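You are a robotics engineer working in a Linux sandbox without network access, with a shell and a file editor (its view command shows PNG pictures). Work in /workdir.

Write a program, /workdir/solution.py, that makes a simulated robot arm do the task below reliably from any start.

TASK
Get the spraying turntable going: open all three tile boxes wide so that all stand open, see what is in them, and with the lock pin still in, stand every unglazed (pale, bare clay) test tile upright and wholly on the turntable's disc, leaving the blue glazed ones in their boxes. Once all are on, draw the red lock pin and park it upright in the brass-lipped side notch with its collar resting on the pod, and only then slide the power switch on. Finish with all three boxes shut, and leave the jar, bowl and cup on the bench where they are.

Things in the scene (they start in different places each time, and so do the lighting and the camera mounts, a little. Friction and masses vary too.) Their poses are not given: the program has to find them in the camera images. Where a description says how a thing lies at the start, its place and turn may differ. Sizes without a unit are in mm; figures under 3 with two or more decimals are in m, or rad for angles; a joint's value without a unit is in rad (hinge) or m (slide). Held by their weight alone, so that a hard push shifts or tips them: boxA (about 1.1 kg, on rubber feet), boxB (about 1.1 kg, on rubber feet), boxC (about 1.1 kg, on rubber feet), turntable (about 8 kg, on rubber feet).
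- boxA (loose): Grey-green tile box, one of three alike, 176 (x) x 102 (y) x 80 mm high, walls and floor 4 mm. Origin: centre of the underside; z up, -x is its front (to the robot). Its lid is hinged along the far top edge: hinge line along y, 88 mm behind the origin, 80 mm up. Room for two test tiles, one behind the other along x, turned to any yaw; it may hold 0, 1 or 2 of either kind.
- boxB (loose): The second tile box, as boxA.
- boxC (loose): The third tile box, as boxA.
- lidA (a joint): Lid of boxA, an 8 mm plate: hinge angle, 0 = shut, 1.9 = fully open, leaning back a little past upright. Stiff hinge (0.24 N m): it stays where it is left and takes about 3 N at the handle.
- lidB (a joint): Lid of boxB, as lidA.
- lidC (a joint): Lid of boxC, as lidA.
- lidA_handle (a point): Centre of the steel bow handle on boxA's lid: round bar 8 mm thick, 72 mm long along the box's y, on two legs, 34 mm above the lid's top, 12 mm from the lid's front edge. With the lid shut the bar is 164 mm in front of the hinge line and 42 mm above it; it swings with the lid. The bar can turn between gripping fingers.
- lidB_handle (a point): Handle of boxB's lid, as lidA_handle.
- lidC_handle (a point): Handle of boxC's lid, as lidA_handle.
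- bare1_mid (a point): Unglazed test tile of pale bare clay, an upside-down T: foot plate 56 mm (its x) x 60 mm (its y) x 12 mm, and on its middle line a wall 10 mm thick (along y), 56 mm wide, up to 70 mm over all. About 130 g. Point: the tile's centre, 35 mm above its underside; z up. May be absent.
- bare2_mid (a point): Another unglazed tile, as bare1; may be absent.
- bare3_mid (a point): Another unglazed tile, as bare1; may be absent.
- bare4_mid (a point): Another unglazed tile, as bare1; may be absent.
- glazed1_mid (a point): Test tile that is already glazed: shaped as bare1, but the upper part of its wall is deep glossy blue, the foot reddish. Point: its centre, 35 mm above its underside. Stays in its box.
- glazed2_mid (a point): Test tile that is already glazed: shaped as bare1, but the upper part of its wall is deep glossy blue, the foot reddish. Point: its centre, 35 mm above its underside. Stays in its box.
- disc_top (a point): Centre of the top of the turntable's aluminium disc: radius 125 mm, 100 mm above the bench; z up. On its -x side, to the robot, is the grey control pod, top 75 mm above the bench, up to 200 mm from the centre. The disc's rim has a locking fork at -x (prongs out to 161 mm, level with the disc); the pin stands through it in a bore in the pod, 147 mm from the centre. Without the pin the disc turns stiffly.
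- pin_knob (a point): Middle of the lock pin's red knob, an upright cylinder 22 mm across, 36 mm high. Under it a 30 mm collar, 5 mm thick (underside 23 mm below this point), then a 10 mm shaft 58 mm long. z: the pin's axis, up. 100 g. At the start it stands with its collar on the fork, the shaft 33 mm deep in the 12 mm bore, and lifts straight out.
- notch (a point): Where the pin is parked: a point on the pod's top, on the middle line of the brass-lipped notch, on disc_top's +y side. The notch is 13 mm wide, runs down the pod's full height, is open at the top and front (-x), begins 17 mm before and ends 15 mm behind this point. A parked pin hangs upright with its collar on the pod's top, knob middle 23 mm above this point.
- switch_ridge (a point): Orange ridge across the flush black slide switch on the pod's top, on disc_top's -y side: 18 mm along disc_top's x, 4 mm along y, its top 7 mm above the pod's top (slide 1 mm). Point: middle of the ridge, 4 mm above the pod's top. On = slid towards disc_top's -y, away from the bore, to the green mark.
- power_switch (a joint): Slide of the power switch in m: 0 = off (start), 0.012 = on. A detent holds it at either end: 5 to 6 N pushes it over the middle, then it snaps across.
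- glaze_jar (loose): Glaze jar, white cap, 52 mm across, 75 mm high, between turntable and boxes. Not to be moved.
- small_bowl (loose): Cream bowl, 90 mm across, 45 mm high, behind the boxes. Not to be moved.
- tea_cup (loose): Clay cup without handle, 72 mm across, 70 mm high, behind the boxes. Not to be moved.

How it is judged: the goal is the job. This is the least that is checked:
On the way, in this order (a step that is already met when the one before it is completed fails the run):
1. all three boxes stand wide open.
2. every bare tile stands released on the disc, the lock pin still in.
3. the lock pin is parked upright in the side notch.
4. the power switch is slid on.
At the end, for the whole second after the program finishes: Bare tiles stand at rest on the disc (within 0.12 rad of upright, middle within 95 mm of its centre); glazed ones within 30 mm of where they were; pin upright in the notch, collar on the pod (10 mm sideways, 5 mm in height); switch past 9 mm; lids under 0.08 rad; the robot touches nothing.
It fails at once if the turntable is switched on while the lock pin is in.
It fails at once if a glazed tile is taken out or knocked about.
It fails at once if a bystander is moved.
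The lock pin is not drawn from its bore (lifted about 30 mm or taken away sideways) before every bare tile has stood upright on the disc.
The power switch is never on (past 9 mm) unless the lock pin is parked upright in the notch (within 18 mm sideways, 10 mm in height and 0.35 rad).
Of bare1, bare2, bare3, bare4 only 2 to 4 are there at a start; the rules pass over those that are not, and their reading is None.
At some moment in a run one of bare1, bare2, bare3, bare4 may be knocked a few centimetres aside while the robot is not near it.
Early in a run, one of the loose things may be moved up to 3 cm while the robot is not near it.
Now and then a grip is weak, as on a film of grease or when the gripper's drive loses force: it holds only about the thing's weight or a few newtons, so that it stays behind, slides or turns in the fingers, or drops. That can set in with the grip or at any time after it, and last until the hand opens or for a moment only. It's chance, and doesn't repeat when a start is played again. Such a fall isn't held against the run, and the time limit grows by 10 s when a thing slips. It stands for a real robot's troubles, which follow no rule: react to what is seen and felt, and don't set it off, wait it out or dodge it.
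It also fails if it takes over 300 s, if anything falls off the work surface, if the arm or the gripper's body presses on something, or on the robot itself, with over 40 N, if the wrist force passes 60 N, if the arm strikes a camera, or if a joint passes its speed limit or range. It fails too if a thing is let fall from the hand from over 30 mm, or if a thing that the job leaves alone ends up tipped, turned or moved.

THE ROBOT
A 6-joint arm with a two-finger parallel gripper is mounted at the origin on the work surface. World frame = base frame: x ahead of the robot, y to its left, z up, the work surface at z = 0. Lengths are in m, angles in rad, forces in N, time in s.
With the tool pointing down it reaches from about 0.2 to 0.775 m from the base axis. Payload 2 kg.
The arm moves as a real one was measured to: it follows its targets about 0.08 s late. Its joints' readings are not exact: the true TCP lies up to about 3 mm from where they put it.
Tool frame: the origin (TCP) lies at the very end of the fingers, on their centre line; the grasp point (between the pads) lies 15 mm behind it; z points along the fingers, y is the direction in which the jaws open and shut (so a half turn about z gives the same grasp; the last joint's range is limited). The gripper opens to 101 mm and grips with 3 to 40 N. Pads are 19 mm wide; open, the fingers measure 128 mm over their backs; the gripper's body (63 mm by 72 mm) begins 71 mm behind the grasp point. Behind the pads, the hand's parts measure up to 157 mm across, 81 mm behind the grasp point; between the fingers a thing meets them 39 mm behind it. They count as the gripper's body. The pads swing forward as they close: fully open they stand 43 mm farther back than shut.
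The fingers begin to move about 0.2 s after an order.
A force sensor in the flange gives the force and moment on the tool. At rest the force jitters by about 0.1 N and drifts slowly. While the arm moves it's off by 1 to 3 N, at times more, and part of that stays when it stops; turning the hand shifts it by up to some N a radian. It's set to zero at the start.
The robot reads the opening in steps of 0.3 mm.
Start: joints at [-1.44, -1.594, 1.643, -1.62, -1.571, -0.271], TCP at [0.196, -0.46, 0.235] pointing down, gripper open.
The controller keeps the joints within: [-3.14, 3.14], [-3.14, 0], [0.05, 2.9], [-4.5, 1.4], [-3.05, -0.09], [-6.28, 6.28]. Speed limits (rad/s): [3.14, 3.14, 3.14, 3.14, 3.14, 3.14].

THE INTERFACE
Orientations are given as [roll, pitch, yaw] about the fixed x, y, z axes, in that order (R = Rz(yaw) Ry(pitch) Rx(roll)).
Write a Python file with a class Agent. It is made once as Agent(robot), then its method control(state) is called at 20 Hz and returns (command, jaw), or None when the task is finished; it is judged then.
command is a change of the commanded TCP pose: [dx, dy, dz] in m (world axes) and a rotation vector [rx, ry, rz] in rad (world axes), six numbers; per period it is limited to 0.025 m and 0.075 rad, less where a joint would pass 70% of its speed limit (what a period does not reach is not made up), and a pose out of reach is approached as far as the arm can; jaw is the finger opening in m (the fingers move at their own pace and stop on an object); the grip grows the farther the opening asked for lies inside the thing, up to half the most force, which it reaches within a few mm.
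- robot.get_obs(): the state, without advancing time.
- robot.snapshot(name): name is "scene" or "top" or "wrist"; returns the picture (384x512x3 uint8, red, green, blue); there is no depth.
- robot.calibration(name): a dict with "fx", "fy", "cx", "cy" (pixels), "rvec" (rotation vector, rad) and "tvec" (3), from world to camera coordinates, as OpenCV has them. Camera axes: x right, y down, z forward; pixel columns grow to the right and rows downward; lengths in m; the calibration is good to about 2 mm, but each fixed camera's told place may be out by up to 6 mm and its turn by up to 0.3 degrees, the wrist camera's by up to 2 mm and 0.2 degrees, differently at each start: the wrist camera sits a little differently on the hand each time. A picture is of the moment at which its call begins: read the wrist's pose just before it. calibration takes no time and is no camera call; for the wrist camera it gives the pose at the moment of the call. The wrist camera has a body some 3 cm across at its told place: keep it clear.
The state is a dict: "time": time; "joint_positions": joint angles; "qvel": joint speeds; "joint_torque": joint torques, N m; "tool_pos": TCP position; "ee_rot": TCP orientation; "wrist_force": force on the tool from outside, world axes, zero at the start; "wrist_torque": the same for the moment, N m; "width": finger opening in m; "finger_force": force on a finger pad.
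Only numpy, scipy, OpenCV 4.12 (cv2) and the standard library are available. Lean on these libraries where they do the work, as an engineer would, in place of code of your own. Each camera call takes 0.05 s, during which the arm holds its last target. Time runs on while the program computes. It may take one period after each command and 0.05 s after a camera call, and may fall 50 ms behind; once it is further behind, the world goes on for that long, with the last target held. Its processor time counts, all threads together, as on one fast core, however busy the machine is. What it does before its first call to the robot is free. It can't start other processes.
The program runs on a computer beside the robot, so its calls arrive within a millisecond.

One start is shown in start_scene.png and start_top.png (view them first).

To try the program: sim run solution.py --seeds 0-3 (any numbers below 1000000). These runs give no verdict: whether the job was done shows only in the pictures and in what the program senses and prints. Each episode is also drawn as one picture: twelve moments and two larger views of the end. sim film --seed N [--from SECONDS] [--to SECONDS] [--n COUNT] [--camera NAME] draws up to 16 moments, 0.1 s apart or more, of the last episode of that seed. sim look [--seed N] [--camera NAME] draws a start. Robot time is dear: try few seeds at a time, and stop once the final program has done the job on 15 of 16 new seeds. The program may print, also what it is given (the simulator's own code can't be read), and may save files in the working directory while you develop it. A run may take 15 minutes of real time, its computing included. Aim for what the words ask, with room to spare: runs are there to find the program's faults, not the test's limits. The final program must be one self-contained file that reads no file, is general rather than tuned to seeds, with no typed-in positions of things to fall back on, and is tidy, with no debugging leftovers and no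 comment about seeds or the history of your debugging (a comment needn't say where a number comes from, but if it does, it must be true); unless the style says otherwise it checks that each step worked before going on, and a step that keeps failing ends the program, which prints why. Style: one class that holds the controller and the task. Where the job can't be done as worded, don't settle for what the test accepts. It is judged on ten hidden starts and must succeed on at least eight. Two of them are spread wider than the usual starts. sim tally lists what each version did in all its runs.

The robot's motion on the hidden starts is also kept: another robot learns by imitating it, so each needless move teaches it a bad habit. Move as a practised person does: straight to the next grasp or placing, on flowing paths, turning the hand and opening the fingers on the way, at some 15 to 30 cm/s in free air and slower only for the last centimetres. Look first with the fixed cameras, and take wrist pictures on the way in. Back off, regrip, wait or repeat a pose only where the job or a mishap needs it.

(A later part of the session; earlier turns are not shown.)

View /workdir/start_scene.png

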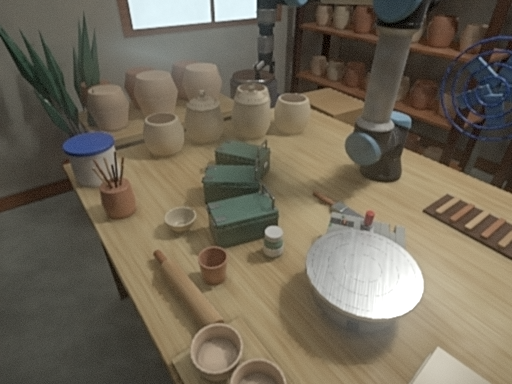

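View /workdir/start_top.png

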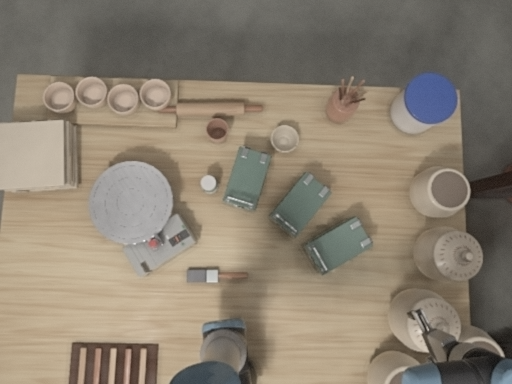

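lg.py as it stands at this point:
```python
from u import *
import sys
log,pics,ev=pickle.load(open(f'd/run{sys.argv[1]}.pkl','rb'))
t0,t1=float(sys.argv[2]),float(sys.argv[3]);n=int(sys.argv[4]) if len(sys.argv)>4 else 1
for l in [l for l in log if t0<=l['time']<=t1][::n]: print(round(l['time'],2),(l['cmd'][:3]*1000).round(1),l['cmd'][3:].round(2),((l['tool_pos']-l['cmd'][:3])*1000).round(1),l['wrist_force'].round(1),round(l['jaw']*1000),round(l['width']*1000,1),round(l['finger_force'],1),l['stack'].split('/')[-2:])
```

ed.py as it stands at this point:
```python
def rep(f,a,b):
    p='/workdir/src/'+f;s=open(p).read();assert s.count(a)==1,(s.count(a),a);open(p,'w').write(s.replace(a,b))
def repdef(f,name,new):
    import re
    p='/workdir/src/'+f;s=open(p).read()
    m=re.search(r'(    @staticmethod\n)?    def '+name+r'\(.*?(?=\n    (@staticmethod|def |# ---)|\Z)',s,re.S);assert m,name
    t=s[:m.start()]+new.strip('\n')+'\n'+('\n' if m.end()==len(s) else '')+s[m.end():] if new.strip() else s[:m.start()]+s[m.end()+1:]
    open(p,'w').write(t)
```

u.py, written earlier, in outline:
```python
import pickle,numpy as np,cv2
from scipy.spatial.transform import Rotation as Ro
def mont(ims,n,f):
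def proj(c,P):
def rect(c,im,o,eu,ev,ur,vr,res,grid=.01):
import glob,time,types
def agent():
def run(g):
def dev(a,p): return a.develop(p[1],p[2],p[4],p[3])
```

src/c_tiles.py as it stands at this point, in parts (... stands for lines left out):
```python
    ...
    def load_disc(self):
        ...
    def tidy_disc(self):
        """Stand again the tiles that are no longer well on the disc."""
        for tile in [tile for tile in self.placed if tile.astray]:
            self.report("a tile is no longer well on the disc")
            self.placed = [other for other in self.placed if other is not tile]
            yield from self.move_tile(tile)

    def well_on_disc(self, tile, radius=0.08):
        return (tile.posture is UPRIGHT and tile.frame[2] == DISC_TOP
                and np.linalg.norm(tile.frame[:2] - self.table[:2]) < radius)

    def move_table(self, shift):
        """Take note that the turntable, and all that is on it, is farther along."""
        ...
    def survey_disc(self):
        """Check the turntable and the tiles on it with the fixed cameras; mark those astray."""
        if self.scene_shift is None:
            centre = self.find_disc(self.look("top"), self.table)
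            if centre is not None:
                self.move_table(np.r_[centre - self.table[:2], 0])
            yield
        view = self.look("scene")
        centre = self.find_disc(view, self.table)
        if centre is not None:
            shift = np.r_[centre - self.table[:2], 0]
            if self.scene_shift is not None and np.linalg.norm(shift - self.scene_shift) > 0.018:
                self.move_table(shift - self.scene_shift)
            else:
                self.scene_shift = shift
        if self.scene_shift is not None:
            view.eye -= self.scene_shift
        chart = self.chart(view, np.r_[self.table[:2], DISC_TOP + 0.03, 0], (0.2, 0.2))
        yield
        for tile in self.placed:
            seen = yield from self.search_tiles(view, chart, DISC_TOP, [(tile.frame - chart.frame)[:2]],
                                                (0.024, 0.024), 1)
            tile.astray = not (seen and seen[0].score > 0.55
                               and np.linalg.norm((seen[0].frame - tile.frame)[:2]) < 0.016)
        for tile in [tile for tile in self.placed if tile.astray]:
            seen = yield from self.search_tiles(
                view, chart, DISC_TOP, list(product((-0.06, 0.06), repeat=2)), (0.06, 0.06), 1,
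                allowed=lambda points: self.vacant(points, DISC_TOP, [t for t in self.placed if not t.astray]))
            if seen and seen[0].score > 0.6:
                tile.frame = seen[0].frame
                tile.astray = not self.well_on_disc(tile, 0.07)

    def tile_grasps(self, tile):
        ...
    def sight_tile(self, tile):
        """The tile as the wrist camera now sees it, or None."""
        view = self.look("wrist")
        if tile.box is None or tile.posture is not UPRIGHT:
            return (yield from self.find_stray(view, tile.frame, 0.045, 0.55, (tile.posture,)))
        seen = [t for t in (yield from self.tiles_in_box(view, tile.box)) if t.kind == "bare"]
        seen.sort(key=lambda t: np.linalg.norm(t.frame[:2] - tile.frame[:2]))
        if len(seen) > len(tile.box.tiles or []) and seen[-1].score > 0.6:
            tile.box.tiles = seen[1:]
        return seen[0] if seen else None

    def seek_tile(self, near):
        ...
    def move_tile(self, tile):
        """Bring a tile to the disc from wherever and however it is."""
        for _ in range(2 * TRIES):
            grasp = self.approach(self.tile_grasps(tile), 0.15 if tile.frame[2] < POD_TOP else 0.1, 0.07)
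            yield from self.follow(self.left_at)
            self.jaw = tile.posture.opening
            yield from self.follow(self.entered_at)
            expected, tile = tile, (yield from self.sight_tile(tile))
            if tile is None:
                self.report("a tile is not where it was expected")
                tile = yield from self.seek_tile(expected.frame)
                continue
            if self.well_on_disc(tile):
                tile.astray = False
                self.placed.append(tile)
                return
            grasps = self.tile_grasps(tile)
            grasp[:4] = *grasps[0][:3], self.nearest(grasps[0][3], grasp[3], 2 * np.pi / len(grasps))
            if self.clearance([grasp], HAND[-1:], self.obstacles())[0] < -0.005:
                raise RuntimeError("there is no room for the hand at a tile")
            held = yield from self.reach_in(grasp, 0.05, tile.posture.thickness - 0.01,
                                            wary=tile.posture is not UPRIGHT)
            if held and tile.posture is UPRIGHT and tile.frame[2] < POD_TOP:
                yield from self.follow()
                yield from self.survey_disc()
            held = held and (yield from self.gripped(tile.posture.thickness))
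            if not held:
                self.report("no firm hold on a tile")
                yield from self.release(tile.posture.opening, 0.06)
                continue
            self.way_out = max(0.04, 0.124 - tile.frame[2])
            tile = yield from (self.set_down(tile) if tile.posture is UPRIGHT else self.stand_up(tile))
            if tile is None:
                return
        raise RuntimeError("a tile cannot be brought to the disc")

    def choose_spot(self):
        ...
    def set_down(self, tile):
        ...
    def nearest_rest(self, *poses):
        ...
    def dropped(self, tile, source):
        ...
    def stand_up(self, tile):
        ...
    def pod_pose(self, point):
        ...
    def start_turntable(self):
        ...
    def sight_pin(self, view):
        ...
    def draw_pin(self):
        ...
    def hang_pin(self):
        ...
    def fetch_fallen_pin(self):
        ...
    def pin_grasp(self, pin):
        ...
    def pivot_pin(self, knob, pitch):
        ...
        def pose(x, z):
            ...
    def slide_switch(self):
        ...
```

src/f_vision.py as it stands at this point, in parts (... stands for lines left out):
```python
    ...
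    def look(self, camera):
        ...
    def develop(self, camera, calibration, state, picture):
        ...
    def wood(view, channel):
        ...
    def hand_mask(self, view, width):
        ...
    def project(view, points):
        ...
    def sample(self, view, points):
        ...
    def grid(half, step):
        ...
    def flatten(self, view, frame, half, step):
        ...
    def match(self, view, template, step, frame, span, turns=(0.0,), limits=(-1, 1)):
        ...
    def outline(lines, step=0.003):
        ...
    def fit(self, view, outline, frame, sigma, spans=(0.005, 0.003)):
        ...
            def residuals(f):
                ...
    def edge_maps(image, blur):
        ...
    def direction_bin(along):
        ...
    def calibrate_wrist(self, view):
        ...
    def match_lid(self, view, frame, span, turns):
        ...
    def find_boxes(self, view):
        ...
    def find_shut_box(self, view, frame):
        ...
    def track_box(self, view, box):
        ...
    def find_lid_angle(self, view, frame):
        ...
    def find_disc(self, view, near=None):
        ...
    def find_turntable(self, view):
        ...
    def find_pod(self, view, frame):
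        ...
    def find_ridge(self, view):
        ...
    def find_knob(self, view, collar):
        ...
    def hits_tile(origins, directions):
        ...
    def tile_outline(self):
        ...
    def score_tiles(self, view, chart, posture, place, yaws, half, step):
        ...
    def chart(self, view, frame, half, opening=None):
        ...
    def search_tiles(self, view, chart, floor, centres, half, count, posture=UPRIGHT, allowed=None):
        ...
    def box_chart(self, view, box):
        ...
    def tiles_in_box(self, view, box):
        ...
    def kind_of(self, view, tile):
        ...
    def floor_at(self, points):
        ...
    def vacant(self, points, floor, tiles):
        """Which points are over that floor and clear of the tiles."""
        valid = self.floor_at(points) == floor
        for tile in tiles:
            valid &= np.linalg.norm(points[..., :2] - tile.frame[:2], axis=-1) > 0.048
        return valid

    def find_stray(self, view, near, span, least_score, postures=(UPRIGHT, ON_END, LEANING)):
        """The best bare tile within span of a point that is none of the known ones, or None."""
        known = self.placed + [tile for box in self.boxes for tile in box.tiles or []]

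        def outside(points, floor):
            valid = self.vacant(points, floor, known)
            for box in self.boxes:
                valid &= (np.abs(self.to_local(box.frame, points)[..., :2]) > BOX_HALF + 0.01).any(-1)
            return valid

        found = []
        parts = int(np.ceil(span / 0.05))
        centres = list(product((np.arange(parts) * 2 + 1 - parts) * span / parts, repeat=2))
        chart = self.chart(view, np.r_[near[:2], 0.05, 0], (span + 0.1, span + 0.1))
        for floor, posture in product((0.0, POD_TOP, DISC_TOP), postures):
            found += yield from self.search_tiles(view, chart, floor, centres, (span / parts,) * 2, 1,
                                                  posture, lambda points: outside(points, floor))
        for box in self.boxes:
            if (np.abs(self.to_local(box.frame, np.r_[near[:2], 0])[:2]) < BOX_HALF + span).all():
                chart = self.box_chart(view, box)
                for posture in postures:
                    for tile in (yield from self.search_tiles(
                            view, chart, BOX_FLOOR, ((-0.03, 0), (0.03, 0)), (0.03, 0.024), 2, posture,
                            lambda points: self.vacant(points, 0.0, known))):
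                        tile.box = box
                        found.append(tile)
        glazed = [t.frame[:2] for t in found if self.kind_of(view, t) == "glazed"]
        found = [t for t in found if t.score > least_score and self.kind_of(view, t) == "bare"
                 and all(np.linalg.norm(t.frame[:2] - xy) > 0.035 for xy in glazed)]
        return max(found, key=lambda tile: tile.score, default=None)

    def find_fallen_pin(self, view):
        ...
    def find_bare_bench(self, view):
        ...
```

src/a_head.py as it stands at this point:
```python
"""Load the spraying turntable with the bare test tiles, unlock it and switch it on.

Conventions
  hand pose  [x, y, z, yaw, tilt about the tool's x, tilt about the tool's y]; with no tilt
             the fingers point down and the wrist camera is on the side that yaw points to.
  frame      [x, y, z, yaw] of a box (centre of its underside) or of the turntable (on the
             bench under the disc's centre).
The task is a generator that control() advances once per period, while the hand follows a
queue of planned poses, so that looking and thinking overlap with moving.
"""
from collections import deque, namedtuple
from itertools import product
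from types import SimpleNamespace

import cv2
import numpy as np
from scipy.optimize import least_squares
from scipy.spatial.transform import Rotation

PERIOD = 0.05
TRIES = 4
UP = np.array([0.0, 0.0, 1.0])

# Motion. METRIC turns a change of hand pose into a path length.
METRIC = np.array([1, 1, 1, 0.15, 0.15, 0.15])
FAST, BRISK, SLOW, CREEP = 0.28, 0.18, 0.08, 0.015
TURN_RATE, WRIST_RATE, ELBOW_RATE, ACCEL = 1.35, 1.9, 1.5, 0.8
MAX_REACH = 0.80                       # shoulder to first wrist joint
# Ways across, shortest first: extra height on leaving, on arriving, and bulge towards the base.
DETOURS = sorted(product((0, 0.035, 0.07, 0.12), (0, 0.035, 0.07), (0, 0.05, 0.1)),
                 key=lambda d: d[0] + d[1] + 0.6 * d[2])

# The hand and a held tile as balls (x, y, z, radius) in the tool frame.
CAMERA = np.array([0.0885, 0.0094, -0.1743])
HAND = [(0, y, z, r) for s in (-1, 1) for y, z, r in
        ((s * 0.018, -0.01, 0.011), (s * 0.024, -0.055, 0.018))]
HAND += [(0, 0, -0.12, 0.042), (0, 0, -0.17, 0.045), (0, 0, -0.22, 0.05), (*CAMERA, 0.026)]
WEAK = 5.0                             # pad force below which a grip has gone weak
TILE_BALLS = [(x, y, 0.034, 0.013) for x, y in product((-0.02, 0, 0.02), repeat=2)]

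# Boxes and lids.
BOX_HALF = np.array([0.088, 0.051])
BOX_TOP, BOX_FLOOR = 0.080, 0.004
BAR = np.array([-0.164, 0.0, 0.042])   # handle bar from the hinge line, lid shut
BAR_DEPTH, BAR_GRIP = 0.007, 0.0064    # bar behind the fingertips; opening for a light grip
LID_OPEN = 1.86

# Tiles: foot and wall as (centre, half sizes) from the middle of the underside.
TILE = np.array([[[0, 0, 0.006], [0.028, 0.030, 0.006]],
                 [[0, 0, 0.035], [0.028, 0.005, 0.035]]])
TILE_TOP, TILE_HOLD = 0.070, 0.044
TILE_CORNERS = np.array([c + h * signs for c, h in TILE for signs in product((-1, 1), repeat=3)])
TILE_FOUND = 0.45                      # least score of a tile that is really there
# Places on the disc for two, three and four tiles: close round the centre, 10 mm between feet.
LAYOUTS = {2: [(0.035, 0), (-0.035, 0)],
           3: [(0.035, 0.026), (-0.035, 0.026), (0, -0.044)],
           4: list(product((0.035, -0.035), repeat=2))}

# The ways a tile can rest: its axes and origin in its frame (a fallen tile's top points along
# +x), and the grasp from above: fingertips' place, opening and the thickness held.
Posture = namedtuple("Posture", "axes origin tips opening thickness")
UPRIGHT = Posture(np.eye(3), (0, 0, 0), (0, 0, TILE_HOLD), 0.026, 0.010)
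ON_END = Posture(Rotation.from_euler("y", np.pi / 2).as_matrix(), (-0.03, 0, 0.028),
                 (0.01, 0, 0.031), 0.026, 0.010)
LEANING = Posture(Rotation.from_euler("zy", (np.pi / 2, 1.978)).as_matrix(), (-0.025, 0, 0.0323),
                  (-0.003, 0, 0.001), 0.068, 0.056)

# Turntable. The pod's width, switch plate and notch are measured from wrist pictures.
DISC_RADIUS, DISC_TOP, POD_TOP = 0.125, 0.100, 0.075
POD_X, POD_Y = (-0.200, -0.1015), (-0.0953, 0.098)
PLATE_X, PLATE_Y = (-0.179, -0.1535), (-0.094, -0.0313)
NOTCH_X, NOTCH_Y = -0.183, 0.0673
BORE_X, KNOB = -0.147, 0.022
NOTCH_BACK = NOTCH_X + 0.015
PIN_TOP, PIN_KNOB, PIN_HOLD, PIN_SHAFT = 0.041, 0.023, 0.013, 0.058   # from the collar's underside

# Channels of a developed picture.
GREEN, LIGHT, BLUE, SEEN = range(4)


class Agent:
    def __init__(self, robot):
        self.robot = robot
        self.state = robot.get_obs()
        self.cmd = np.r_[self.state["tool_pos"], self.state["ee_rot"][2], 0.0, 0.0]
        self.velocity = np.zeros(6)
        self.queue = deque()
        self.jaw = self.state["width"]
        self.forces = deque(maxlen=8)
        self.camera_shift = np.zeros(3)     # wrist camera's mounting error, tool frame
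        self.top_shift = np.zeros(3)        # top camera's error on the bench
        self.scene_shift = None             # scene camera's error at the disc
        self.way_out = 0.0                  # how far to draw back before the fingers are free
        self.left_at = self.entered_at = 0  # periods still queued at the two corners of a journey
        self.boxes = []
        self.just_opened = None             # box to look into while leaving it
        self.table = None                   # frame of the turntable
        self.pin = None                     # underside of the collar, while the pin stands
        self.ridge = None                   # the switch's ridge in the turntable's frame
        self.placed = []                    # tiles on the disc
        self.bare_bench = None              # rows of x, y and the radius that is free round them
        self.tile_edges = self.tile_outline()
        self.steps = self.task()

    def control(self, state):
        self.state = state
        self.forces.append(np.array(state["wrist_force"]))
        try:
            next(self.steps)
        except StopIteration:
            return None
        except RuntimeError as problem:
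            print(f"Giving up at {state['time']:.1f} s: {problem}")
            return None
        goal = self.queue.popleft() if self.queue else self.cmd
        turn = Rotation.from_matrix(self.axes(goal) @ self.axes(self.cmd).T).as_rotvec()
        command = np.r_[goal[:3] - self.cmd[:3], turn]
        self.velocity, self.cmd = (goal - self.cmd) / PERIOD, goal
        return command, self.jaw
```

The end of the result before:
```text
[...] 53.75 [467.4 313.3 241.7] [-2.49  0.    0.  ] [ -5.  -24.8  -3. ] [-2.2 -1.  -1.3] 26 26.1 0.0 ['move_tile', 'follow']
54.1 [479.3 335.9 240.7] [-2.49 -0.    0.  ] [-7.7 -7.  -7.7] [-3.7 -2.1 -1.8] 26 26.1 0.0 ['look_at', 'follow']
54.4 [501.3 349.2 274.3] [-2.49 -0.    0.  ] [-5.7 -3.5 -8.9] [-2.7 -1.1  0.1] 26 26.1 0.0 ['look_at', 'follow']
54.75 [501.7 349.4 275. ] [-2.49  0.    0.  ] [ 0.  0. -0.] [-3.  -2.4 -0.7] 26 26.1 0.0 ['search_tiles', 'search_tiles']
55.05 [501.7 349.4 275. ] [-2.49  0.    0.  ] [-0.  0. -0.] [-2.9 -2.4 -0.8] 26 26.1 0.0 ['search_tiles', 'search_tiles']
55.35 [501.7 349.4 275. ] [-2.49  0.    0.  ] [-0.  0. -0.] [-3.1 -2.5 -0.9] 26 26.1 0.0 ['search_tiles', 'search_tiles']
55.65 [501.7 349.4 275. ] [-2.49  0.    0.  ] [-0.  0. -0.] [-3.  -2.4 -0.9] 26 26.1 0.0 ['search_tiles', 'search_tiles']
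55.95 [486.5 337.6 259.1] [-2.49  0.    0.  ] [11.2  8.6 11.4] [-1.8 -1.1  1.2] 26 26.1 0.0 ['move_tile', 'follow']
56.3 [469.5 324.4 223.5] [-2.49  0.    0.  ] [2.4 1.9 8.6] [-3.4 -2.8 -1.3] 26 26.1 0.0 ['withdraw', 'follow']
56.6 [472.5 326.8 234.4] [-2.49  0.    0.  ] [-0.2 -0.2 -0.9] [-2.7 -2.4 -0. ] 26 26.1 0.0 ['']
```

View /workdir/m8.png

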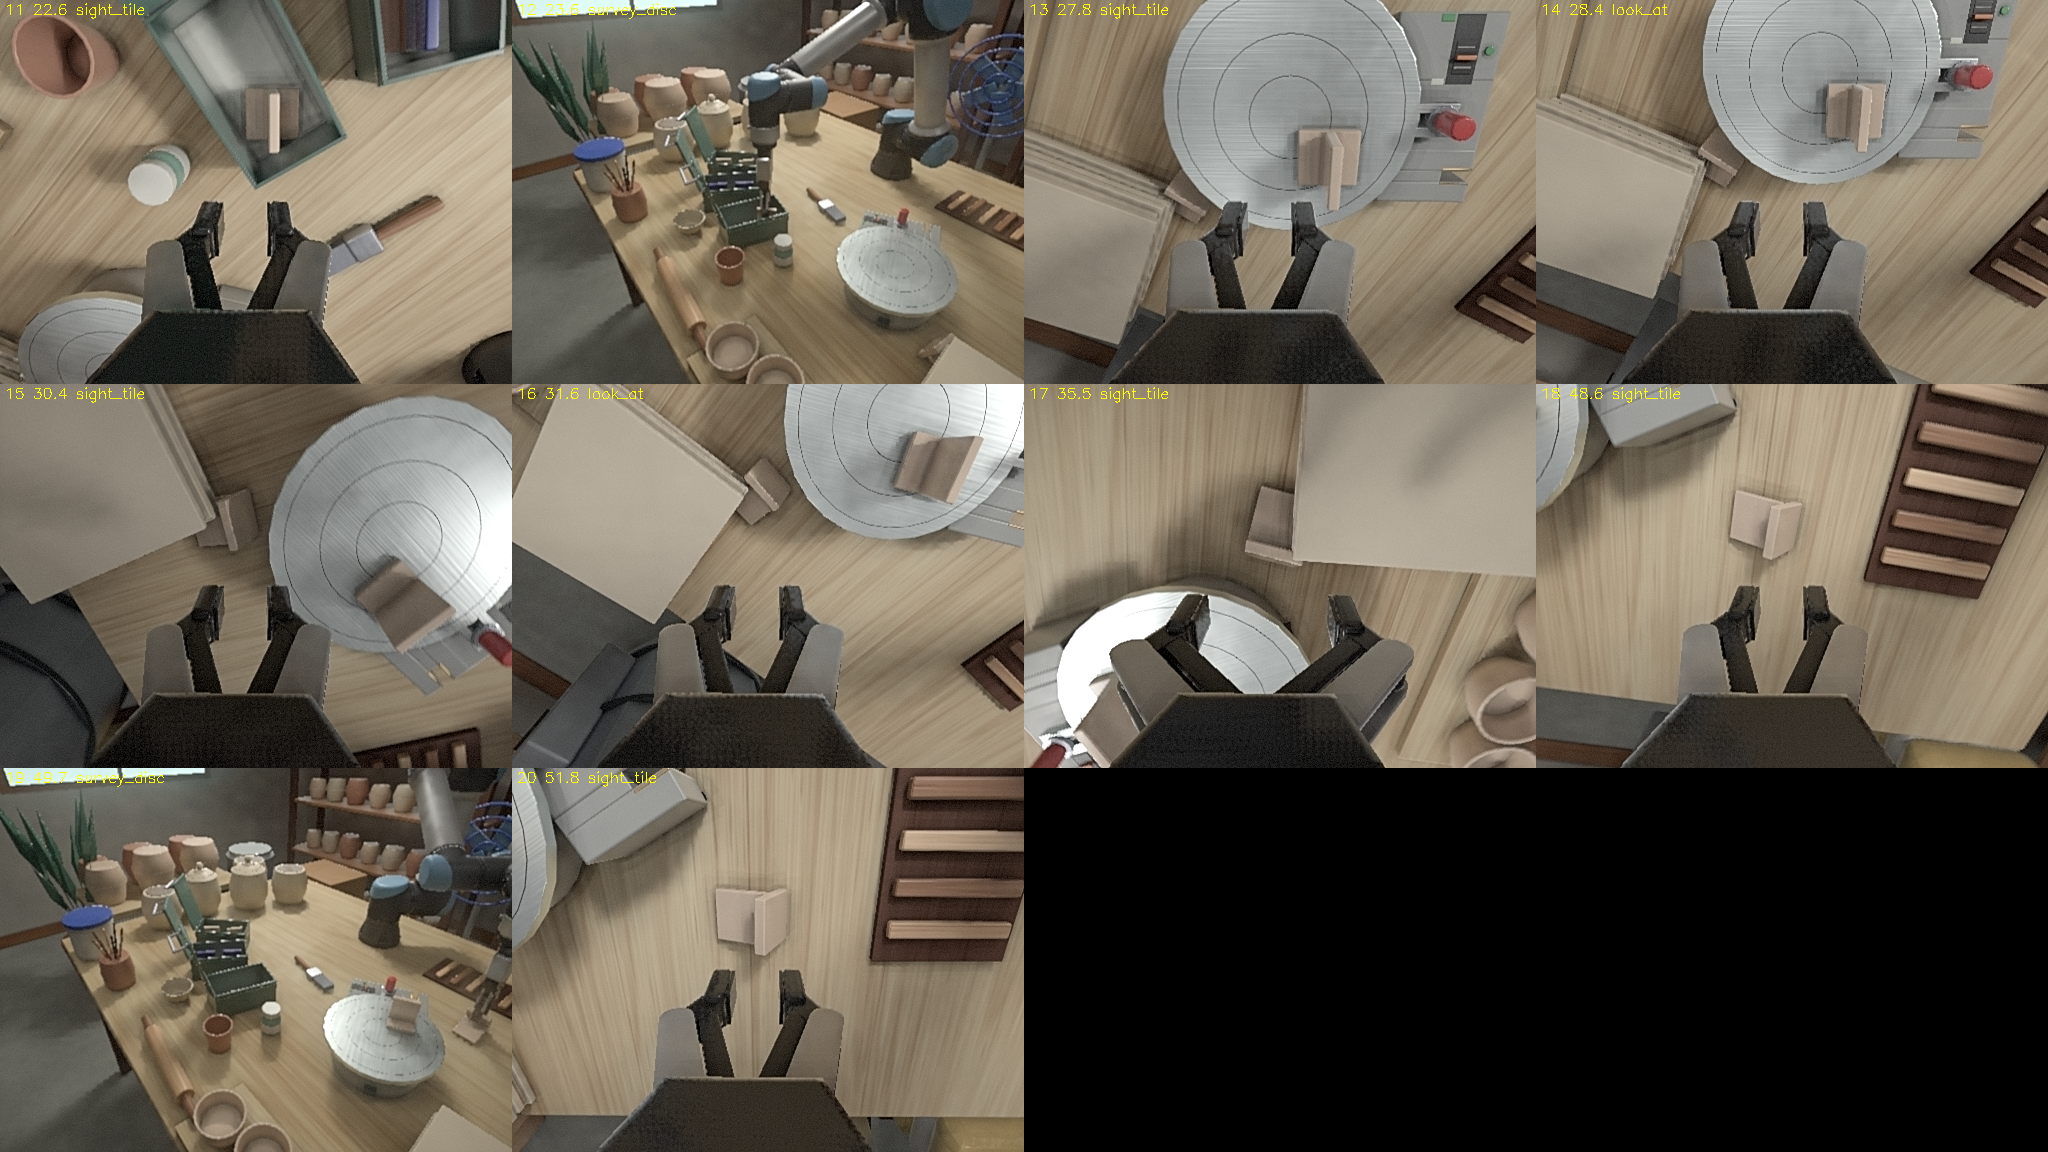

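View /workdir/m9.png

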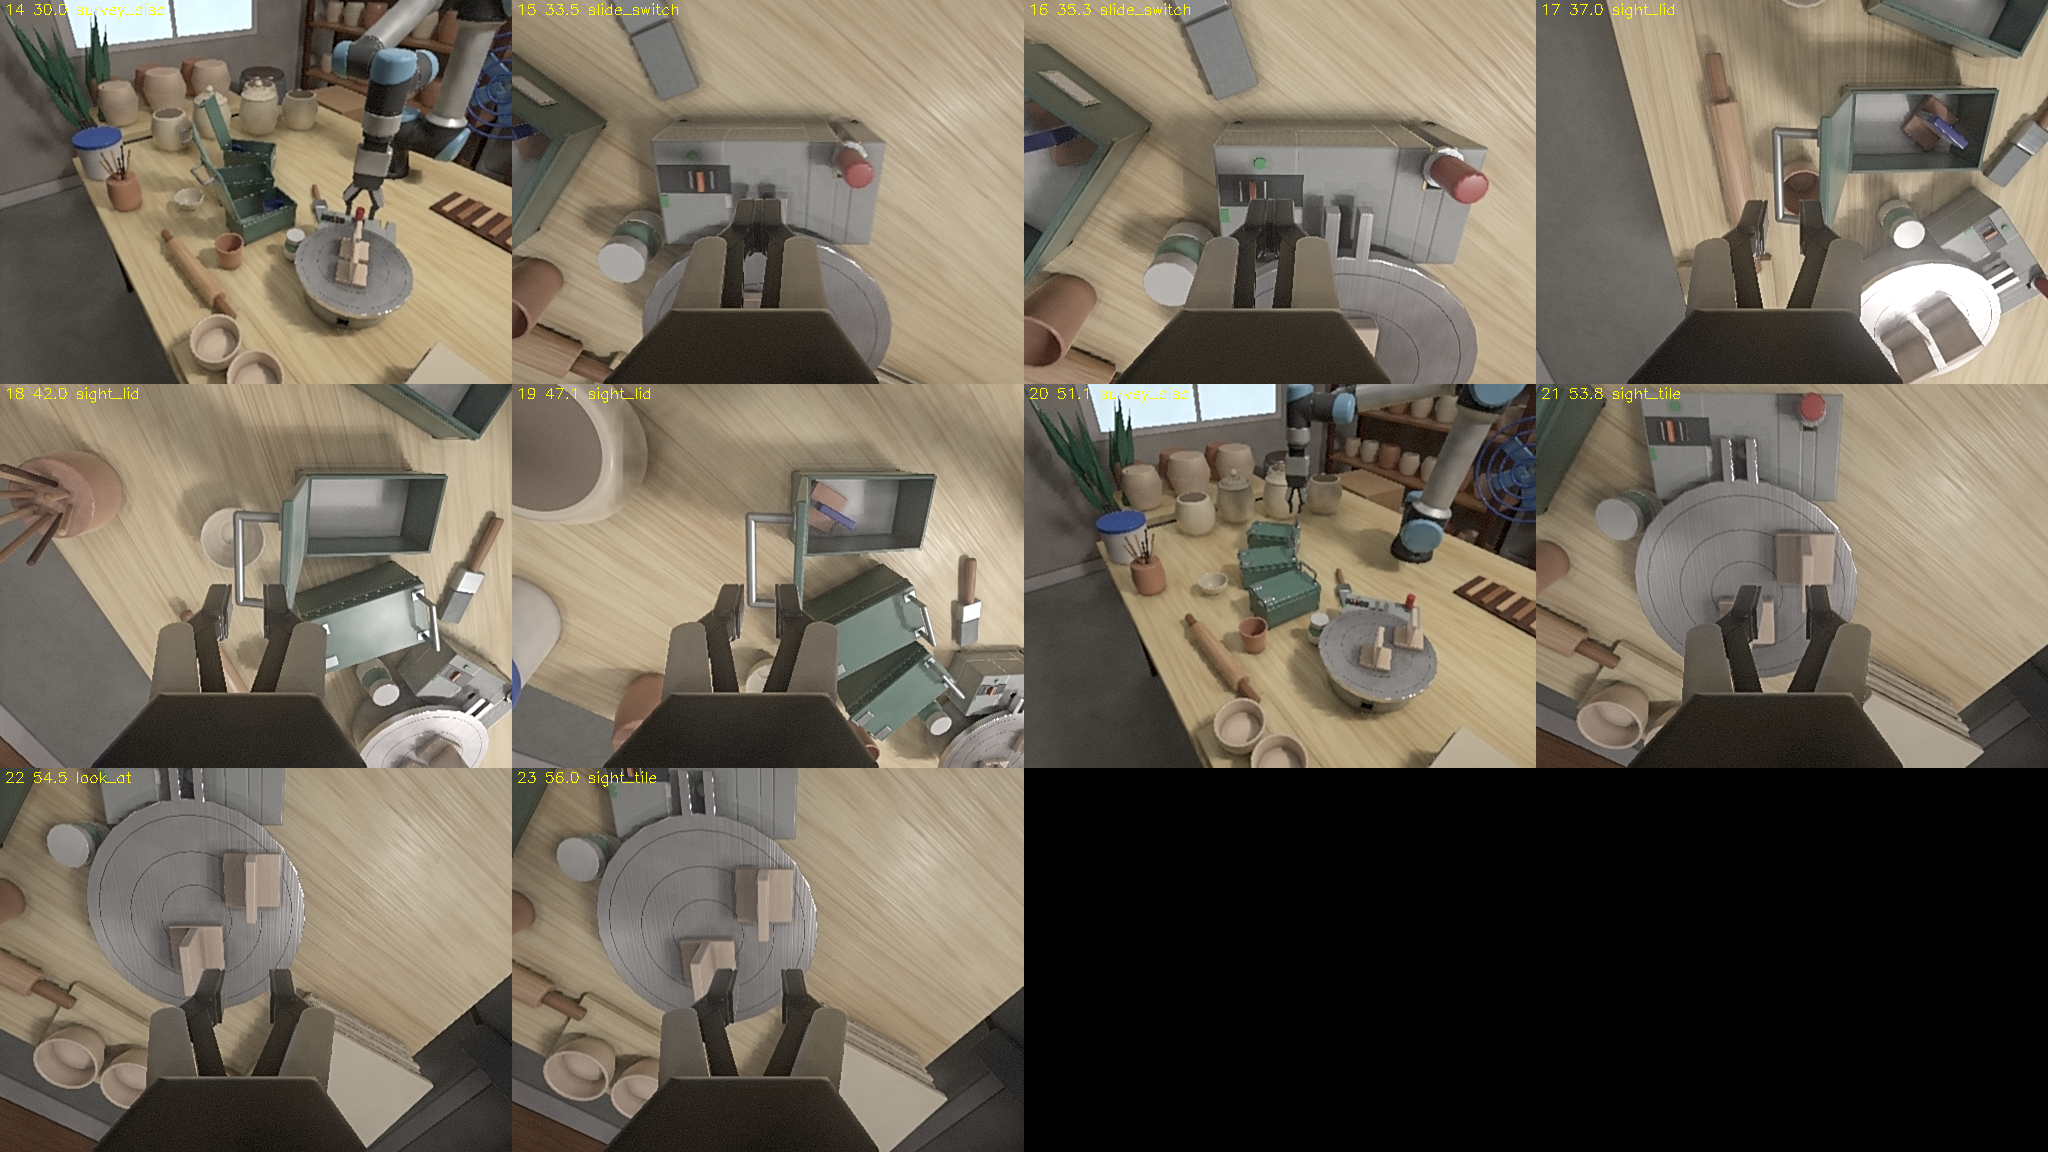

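```bash
cd /workdir && python lg.py 8 36 46 4 | cut -c1-160; sim film --seed 8 --from 38 --to 47 --n 16 --camera wrist; python - <<'E'
import pickle,numpy as np
np.set_printoptions(precision=4,suppress=True)
for s,t in ((8,27),(9,50)):
  log,pics,ev=pickle.load(open(f'd/run{s}.pkl','rb'))
  print(pics[-1][5]['table'])
  for e in ev:
    if e[0]>t and e[1]=='tiles' and e[3]: print(round(e[0],2),e[2],e[3])
E
```

```text
36.0 [553.9 505.6  80.1] [-4.89  0.    0.  ] [-0.2 -0.5  7.1] [ 6.8  5.5 -0.4] 68 67.9 0.0 ['reach_in', 'feel']
36.2 [553.9 505.6  74.1] [-4.89  0.    0.  ] [-0.  -0.   3.7] [6.8 6.3 0.3] 68 67.9 0.0 ['reach_in', 'feel']
36.4 [553.9 505.6  68.1] [-4.89  0.    0.  ] [-0.   0.   3.7] [7.2 5.4 0.3] 68 67.9 0.0 ['reach_in', 'feel']
36.6 [553.9 505.6  62.1] [-4.89  0.    0.  ] [ 0.  -0.   3.7] [7.2 5.5 0.3] 68 67.9 0.0 ['reach_in', 'feel']
36.8 [553.9 505.6  56.1] [-4.89  0.    0.  ] [-0.  -0.   3.7] [7.  5.8 0.6] 68 67.9 0.0 ['reach_in', 'feel']
37.0 [553.9 505.6  50.1] [-4.89  0.    0.  ] [-0.   0.   3.7] [6.6 5.4 0.3] 68 67.9 0.0 ['reach_in', 'feel']
37.2 [553.9 505.6  44.1] [-4.89  0.    0.  ] [-0.   0.   3.7] [7.3 5.3 0.8] 68 67.9 0.0 ['reach_in', 'feel']
37.4 [553.9 505.6  38.1] [-4.89  0.    0.  ] [-0.  -0.   3.7] [ 7.   6.3 -0.3] 68 67.9 0.0 ['reach_in', 'feel']
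37.6 [553.9 505.6  32.1] [-4.89  0.    0.  ] [0.  0.  3.8] [6.8 5.4 0.5] 68 67.9 0.0 ['reach_in', 'feel']
37.8 [553.9 505.6  26.1] [-4.89  0.    0.  ] [-0.   0.   3.7] [6.5 5.5 0.3] 68 67.9 0.0 ['reach_in', 'feel']
38.0 [553.9 505.6  20.1] [-4.89  0.    0.  ] [-0.   0.   3.7] [7.4 5.8 0.6] 68 67.9 0.0 ['reach_in', 'feel']
38.2 [553.9 505.6  14.1] [-4.89  0.    0.  ] [-0.   0.   3.7] [ 7.2  5.3 -0.1] 68 67.9 0.0 ['reach_in', 'feel']
38.4 [553.9 505.6   8.1] [-4.89  0.    0.  ] [-0.   0.   3.7] [6.8 5.3 0.8] 68 67.9 0.0 ['reach_in', 'feel']
38.6 [553.9 505.6   2.1] [-4.89  0.    0.  ] [-0.   0.   3.7] [7.1 5.5 0.7] 68 67.9 0.0 ['reach_in', 'feel']
38.8 [553.9 505.6   1. ] [-4.89  0.    0.  ] [-0.1 -0.   0.1] [6.7 5.7 0.4] 46 67.9 0.0 ['move_tile', 'gripped']
39.0 [553.9 505.6   1. ] [-4.89  0.    0.  ] [0.8 0.7 1.4] [8.  7.5 8.2] 46 55.4 17.5 ['move_tile', 'gripped']
39.2 [553.9 505.6  17. ] [-4.89  0.    0.  ] [ -0.1  -0.1 -13. ] [ 6.5  5.9 -2.9] 46 55.4 18.5 ['stand_up', 'carry']
39.4 [553.9 505.6  52.7] [-4.89  0.    0.  ] [ -0.3  -0.3 -23. ] [  5.9  -1.1 -20.5] 46 55.1 26.5 ['stand_up', 'carry']
39.6 [553.9 505.6  88.7] [-4.89  0.    0.  ] [ -1.2  -1.9 -25.3] [  8.4  -3.4 -53.4] 46 54.5 44.5 ['stand_up', 'carry']
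39.8 [553.9 505.6 124.7] [-4.89  0.    0.  ] [  0.   -0.  -23.1] [ 5.8  5.8 -1.1] 46 54.5 37.6 ['stand_up', 'carry']
40.0 [553.2 505.4 161.5] [-4.88  0.    0.  ] [  0.7   0.2 -23.4] [ 6.8  5.9 -2.1] 46 54.5 37.6 ['stand_up', 'carry']
40.2 [541.7 503.1 190.8] [-4.71  0.    0.  ] [  8.8   1.8 -15.5] [ 7.1  5.6 -0.2] 46 54.8 37.6 ['stand_up', 'carry']
40.4 [522.5 499.1 191.8] [-4.44  0.    0.  ] [12.2  2.6  0.8] [ 6.7  7.2 -2. ] 46 54.5 37.6 ['stand_up', 'carry']
40.6 [503.3 495.2 189.8] [-4.17  0.    0.  ] [12.   2.4  1.1] [ 6.3  6.2 -1.2] 46 54.0 20.8 ['stand_up', 'carry']
40.8 [484.1 491.3 187.9] [-3.9  0.   0. ] [12.   2.5  1.1] [ 5.9  7.9 -1.4] 46 53.7 20.8 ['stand_up', 'carry']
41.0 [464.9 487.3 185.9] [-3.63  0.    0.  ] [11.9  2.5  1.1] [ 3.1  9.  -1.8] 46 53.7 20.8 ['stand_up', 'carry']
41.2 [445.8 483.4 184. ] [-3.36  0.    0.  ] [11.9  2.5  1.1] [ 1.8  8.8 -2. ] 46 53.7 20.8 ['stand_up', 'carry']
41.4 [426.6 479.4 182. ] [-3.09  0.    0.  ] [11.9  2.4  1.1] [ 0.9  9.  -1.1] 46 53.7 20.8 ['stand_up', 'carry']
41.6 [407.4 475.5 180.1] [-2.82  0.    0.  ] [11.9  2.4  1.1] [ 0.6  6.6 -0.8] 46 53.7 20.8 ['stand_up', 'carry']
41.8 [388.2 471.6 178.1] [-2.55  0.    0.  ] [11.9  2.4  1.1] [-1.7  7.  -0.9] 46 53.7 20.8 ['stand_up', 'carry']
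42.0 [369.  467.6 176.2] [-2.28  0.    0.  ] [11.9  2.4  1.1] [-0.4  6.1 -1.8] 46 53.7 20.8 ['stand_up', 'carry']
42.2 [349.9 463.7 174.2] [-2.01  0.    0.  ] [11.9  2.4  1.1] [-1.6  4.8 -1.3] 46 53.7 20.8 ['stand_up', 'carry']
42.4 [330.7 459.8 172.3] [-1.74  0.    0.  ] [11.9  2.4  1.1] [-1.   4.2  0.2] 46 53.7 20.8 ['stand_up', 'carry']
42.6 [311.5 455.8 170.3] [-1.47  0.    0.  ] [11.9  2.4  1.1] [-0.2  1.9 -1.4] 46 53.7 20.8 ['stand_up', 'carry']
42.8 [292.3 451.9 168.4] [-1.2  0.   0. ] [11.9  2.4  1.1] [-0.6 -0.1 -0.8] 46 53.7 20.8 ['stand_up', 'carry']
43.0 [273.1 448.  166.4] [-0.93  0.    0.  ] [11.9  2.4  1.1] [ 0.7  0.7 -1. ] 46 53.7 20.8 ['stand_up', 'carry']
43.2 [254.  444.  164.5] [-0.66  0.    0.  ] [11.9  2.4  1.1] [ 2.   0.1 -0. ] 46 53.7 20.8 ['stand_up', 'carry']
43.4 [234.8 440.1 162.5] [-0.39  0.    0.  ] [12.   2.4  1.1] [ 3.1 -1.8 -2.5] 46 53.7 20.8 ['stand_up', 'carry']
43.6 [216.7 436.4 157.3] [-0.14  0.    0.06] [11.1  2.2  4.1] [ 5.3 -0.3 -2.1] 46 53.7 20.8 ['stand_up', 'carry']
43.8 [210.  435.  143.4] [-0.05  0.    0.3 ] [3.5 0.6 8.9] [4.7 0.7 0.2] 46 53.7 20.8 ['stand_up', 'carry']
44.0 [210.  435.  128.5] [-0.05  0.    0.57] [ 0.3 -0.1  8.8] [3.5 0.4 0.5] 46 53.7 20.8 ['stand_up', 'carry']
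44.2 [210.  435.  113.6] [-0.05  0.    0.84] [0.3 0.1 8.8] [3.6 0.8 0.6] 46 53.7 20.8 ['stand_up', 'carry']
44.4 [210.  435.   98.7] [-0.05  0.    1.11] [0.4 0.1 8.8] [ 3.6  0.6 -0.2] 46 53.7 20.8 ['stand_up', 'carry']
44.6 [210.  435.   77.2] [-0.05  0.    1.25] [ 0.   0.  13.2] [ 2.4  0.7 -0.8] 46 53.7 20.8 ['stand_up', 'carry']
44.8 [210.  435.   60.6] [-0.05  0.    1.25] [-0.2 -0.1  9.4] [2.1 0.1 0.4] 46 53.7 20.8 ['stand_up', 'carry']
45.0 [210.  435.   44.6] [-0.05  0.    1.25] [-0.  -0.   9.8] [1.7 0.3 0.7] 46 53.7 20.8 ['stand_up', 'carry']
45.2 [210.  435.   50.6] [-0.05  0.    1.25] [ 0.2  0.1 -0.2] [2.1 0.2 2.8] 68 53.7 23.7 ['stand_up', 'release']
45.4 [210.  435.   50.6] [-0.05  0.    1.25] [0. 0. 0.] [1.1 0.1 1.4] 68 65.3 0.0 ['stand_up', 'pause']
45.6 [210.  435.   50.6] [-0.05  0.    1.25] [-0.  0. -0.] [1.4 0.1 1.3] 68 67.9 0.0 ['stand_up', 'pause']
45.8 [198.6 435.5  54.4] [-0.05  0.    1.25] [ 8.7 -0.5 -3.1] [2.1 0.5 1.3] 68 67.9 0.0 ['stand_up', 'follow']
46.0 [183.5 436.2  59.5] [-0.05  0.    1.25] [ 9.5 -0.4 -3.3] [ 2.5 -0.2  1. ] 68 67.9 0.0 ['stand_up', 'follow']
picture: /workdir/pics/part_1_8.png
[0.494  0.3409 0.     0.5099]
28.65 14 [(array([ 0.5534,  0.4915,  0.    , -0.1   ]), np.float32(0.704521), [True, False])]
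28.8 14 [(array([0.5644, 0.4885, 0.    , 2.7425]), np.float32(0.53973055), [False, True])]
28.95 14 [(array([0.5534, 0.4865, 0.    , 4.6879]), np.float32(0.6656401), [False, False])]
29.15 14 [(array([0.5534, 0.4525, 0.1   , 0.05  ]), np.float32(0.5390543), [True, False])]
29.55 14 [(array([0.5524, 0.4475, 0.1   , 4.6624]), np.float32(0.5088694), [False, False])]
30.45 15 [(array([ 0.5554,  0.4975,  0.    , -0.05  ]), np.float32(0.48509902), [True, False])]
31.85 16 [(array([0.5544, 0.4965, 0.    , 3.0671]), np.float32(0.783988), [True, False])]
32.05 16 [(array([0.5554, 0.5225, 0.    , 1.4463]), np.float32(0.7007301), [False, True])]
32.25 16 [(array([0.5544, 0.5045, 0.    , 1.4963]), np.float32(0.8639187), [False, False])]
35.6 17 [(array([0.5544, 0.5085, 0.    , 1.3963]), np.float32(0.91981626), [False, False])]
48.7 18 [(array([0.219 , 0.436 , 0.    , 1.5708]), np.float32(0.6728034), [True, False])]
49.85 19 [(array([0.4383, 0.3524, 0.1   , 2.0444]), np.float32(0.79985535), [True, False])]
51.9 20 [(array([ 0.226,  0.439,  0.   , -0.1  ]), np.float32(0.66578007), [True, False])]
[0.5459 0.3013 0.     0.6455]
51.25 20 [(array([0.5725, 0.3228, 0.1   , 0.6481]), np.float32(0.9030608), [True, False])]
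51.3 20 [(array([0.5429, 0.3054, 0.1   , 0.5236]), np.float32(0.59024656), [True, False])]
51.5 20 [(array([0.4699, 0.3253, 0.1   , 0.6481]), np.float32(0.8124155), [True, False])]
53.95 21 [(array([0.4719, 0.3263, 0.1   , 0.6481]), np.float32(0.6796796), [True, False])]
55.35 22 [(array([0.4719, 0.3263, 0.1   , 0.6481]), np.float32(0.83412236), [True, False])]
55.55 22 [(array([0.4709, 0.3393, 0.1   , 2.6925]), np.float32(0.51616377), [False, True])]
55.75 22 [(array([0.4659, 0.3313, 0.1   , 2.1689]), np.float32(0.6889216), [False, False])]
56.2 23 [(array([0.4719, 0.3263, 0.1   , 0.6481]), np.float32(0.83120996), [True, False])]
```

```bash
cd /workdir && python - <<'E'
from ed import *
rep('c_tiles.py','''self.find_stray(view, tile.frame, 0.045, 0.55, (tile.posture,)))''','''self.find_stray(view, tile.frame, 0.045, 0.55))''')
rep('f_vision.py','''    def find_stray(self, view, near, span, least_score, postures=(UPRIGHT, ON_END, LEANING)):''','''    def find_stray(self, view, near, span, least_score):''')
rep('f_vision.py','''product((0.0, POD_TOP, DISC_TOP), postures)''','''product((0.0, POD_TOP, DISC_TOP), POSTURES)''')
rep('f_vision.py','''for posture in postures:''','''for posture in POSTURES:''')
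rep('f_vision.py','''        found = [t for t in found if t.score > least_score and self.kind_of(view, t) == "bare"
''','''        found = [t for t in found if t.score > least_score
                 and (t.box is None or self.kind_of(view, t) == "bare")
''')
rep('a_head.py','''                  (-0.003, 0, 0.001), 0.068, 0.056)
''','''                  (-0.003, 0, 0.001), 0.068, 0.056)
POSTURES = UPRIGHT, ON_END, LEANING
''')
rep('c_tiles.py','''    def well_on_disc(self, tile, radius=0.08):''','''    def well_on_disc(self, tile, radius):''')
rep('c_tiles.py','''self.well_on_disc(tile, 0.07)''','''self.well_on_disc(tile, 0.076)''')
rep('c_tiles.py','''            if self.well_on_disc(tile):
                tile.astray = False
                self.placed.append(tile)
                return
''','''            if self.well_on_disc(tile, 0.072):
                tile.astray = False
                self.placed.append(tile)
                return
            if tile.posture is not expected.posture:
                continue
''')
rep('c_tiles.py','''            held = yield from self.reach_in(grasp, 0.05, tile.posture.thickness - 0.01,
                                            wary=tile.posture is not UPRIGHT)
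''','''            doubtful = tile.posture is not UPRIGHT or tile.box is None and tile.score < 0.75
            held = yield from self.reach_in(grasp, 0.05, tile.posture.thickness - 0.01, doubtful)
''')
E
cat > t3.py <<'E'
from u import *
import time
a=agent()
for s,i,near in ((8,18,(.21,.435)),(8,20,(.219,.436)),(9,21,(.47,.325)),(9,23,(.47,.325))):
    log,pics,ev=pickle.load(open(f'd/run{s}.pkl','rb')); p=pics[i]
    a.camera_shift=p[5]['cam']; a.table=p[5]['table']; a.placed=[]; a.boxes=[]
    t0=time.process_time(); t=run(a.find_stray(dev(a,p),np.array(near),.045,.55)); print(t.frame,t.score,[t.posture is q for q in a.ns['POSTURES']],time.process_time()-t0)
E
python t3.py
```

```text
[ 0.226  0.434  0.    -0.05 ] 1.07315 [False, False, True] 0.10708629999999997
[0.229 0.434 0.    0.   ] 1.0734036 [False, False, True] 0.09117145999999998
[0.471  0.326  0.1    0.6481] 0.6828164 [True, False, False] 0.13515370000000004
[0.472  0.326  0.1    0.6481] 0.83104324 [True, False, False] 0.14478755999999993
```

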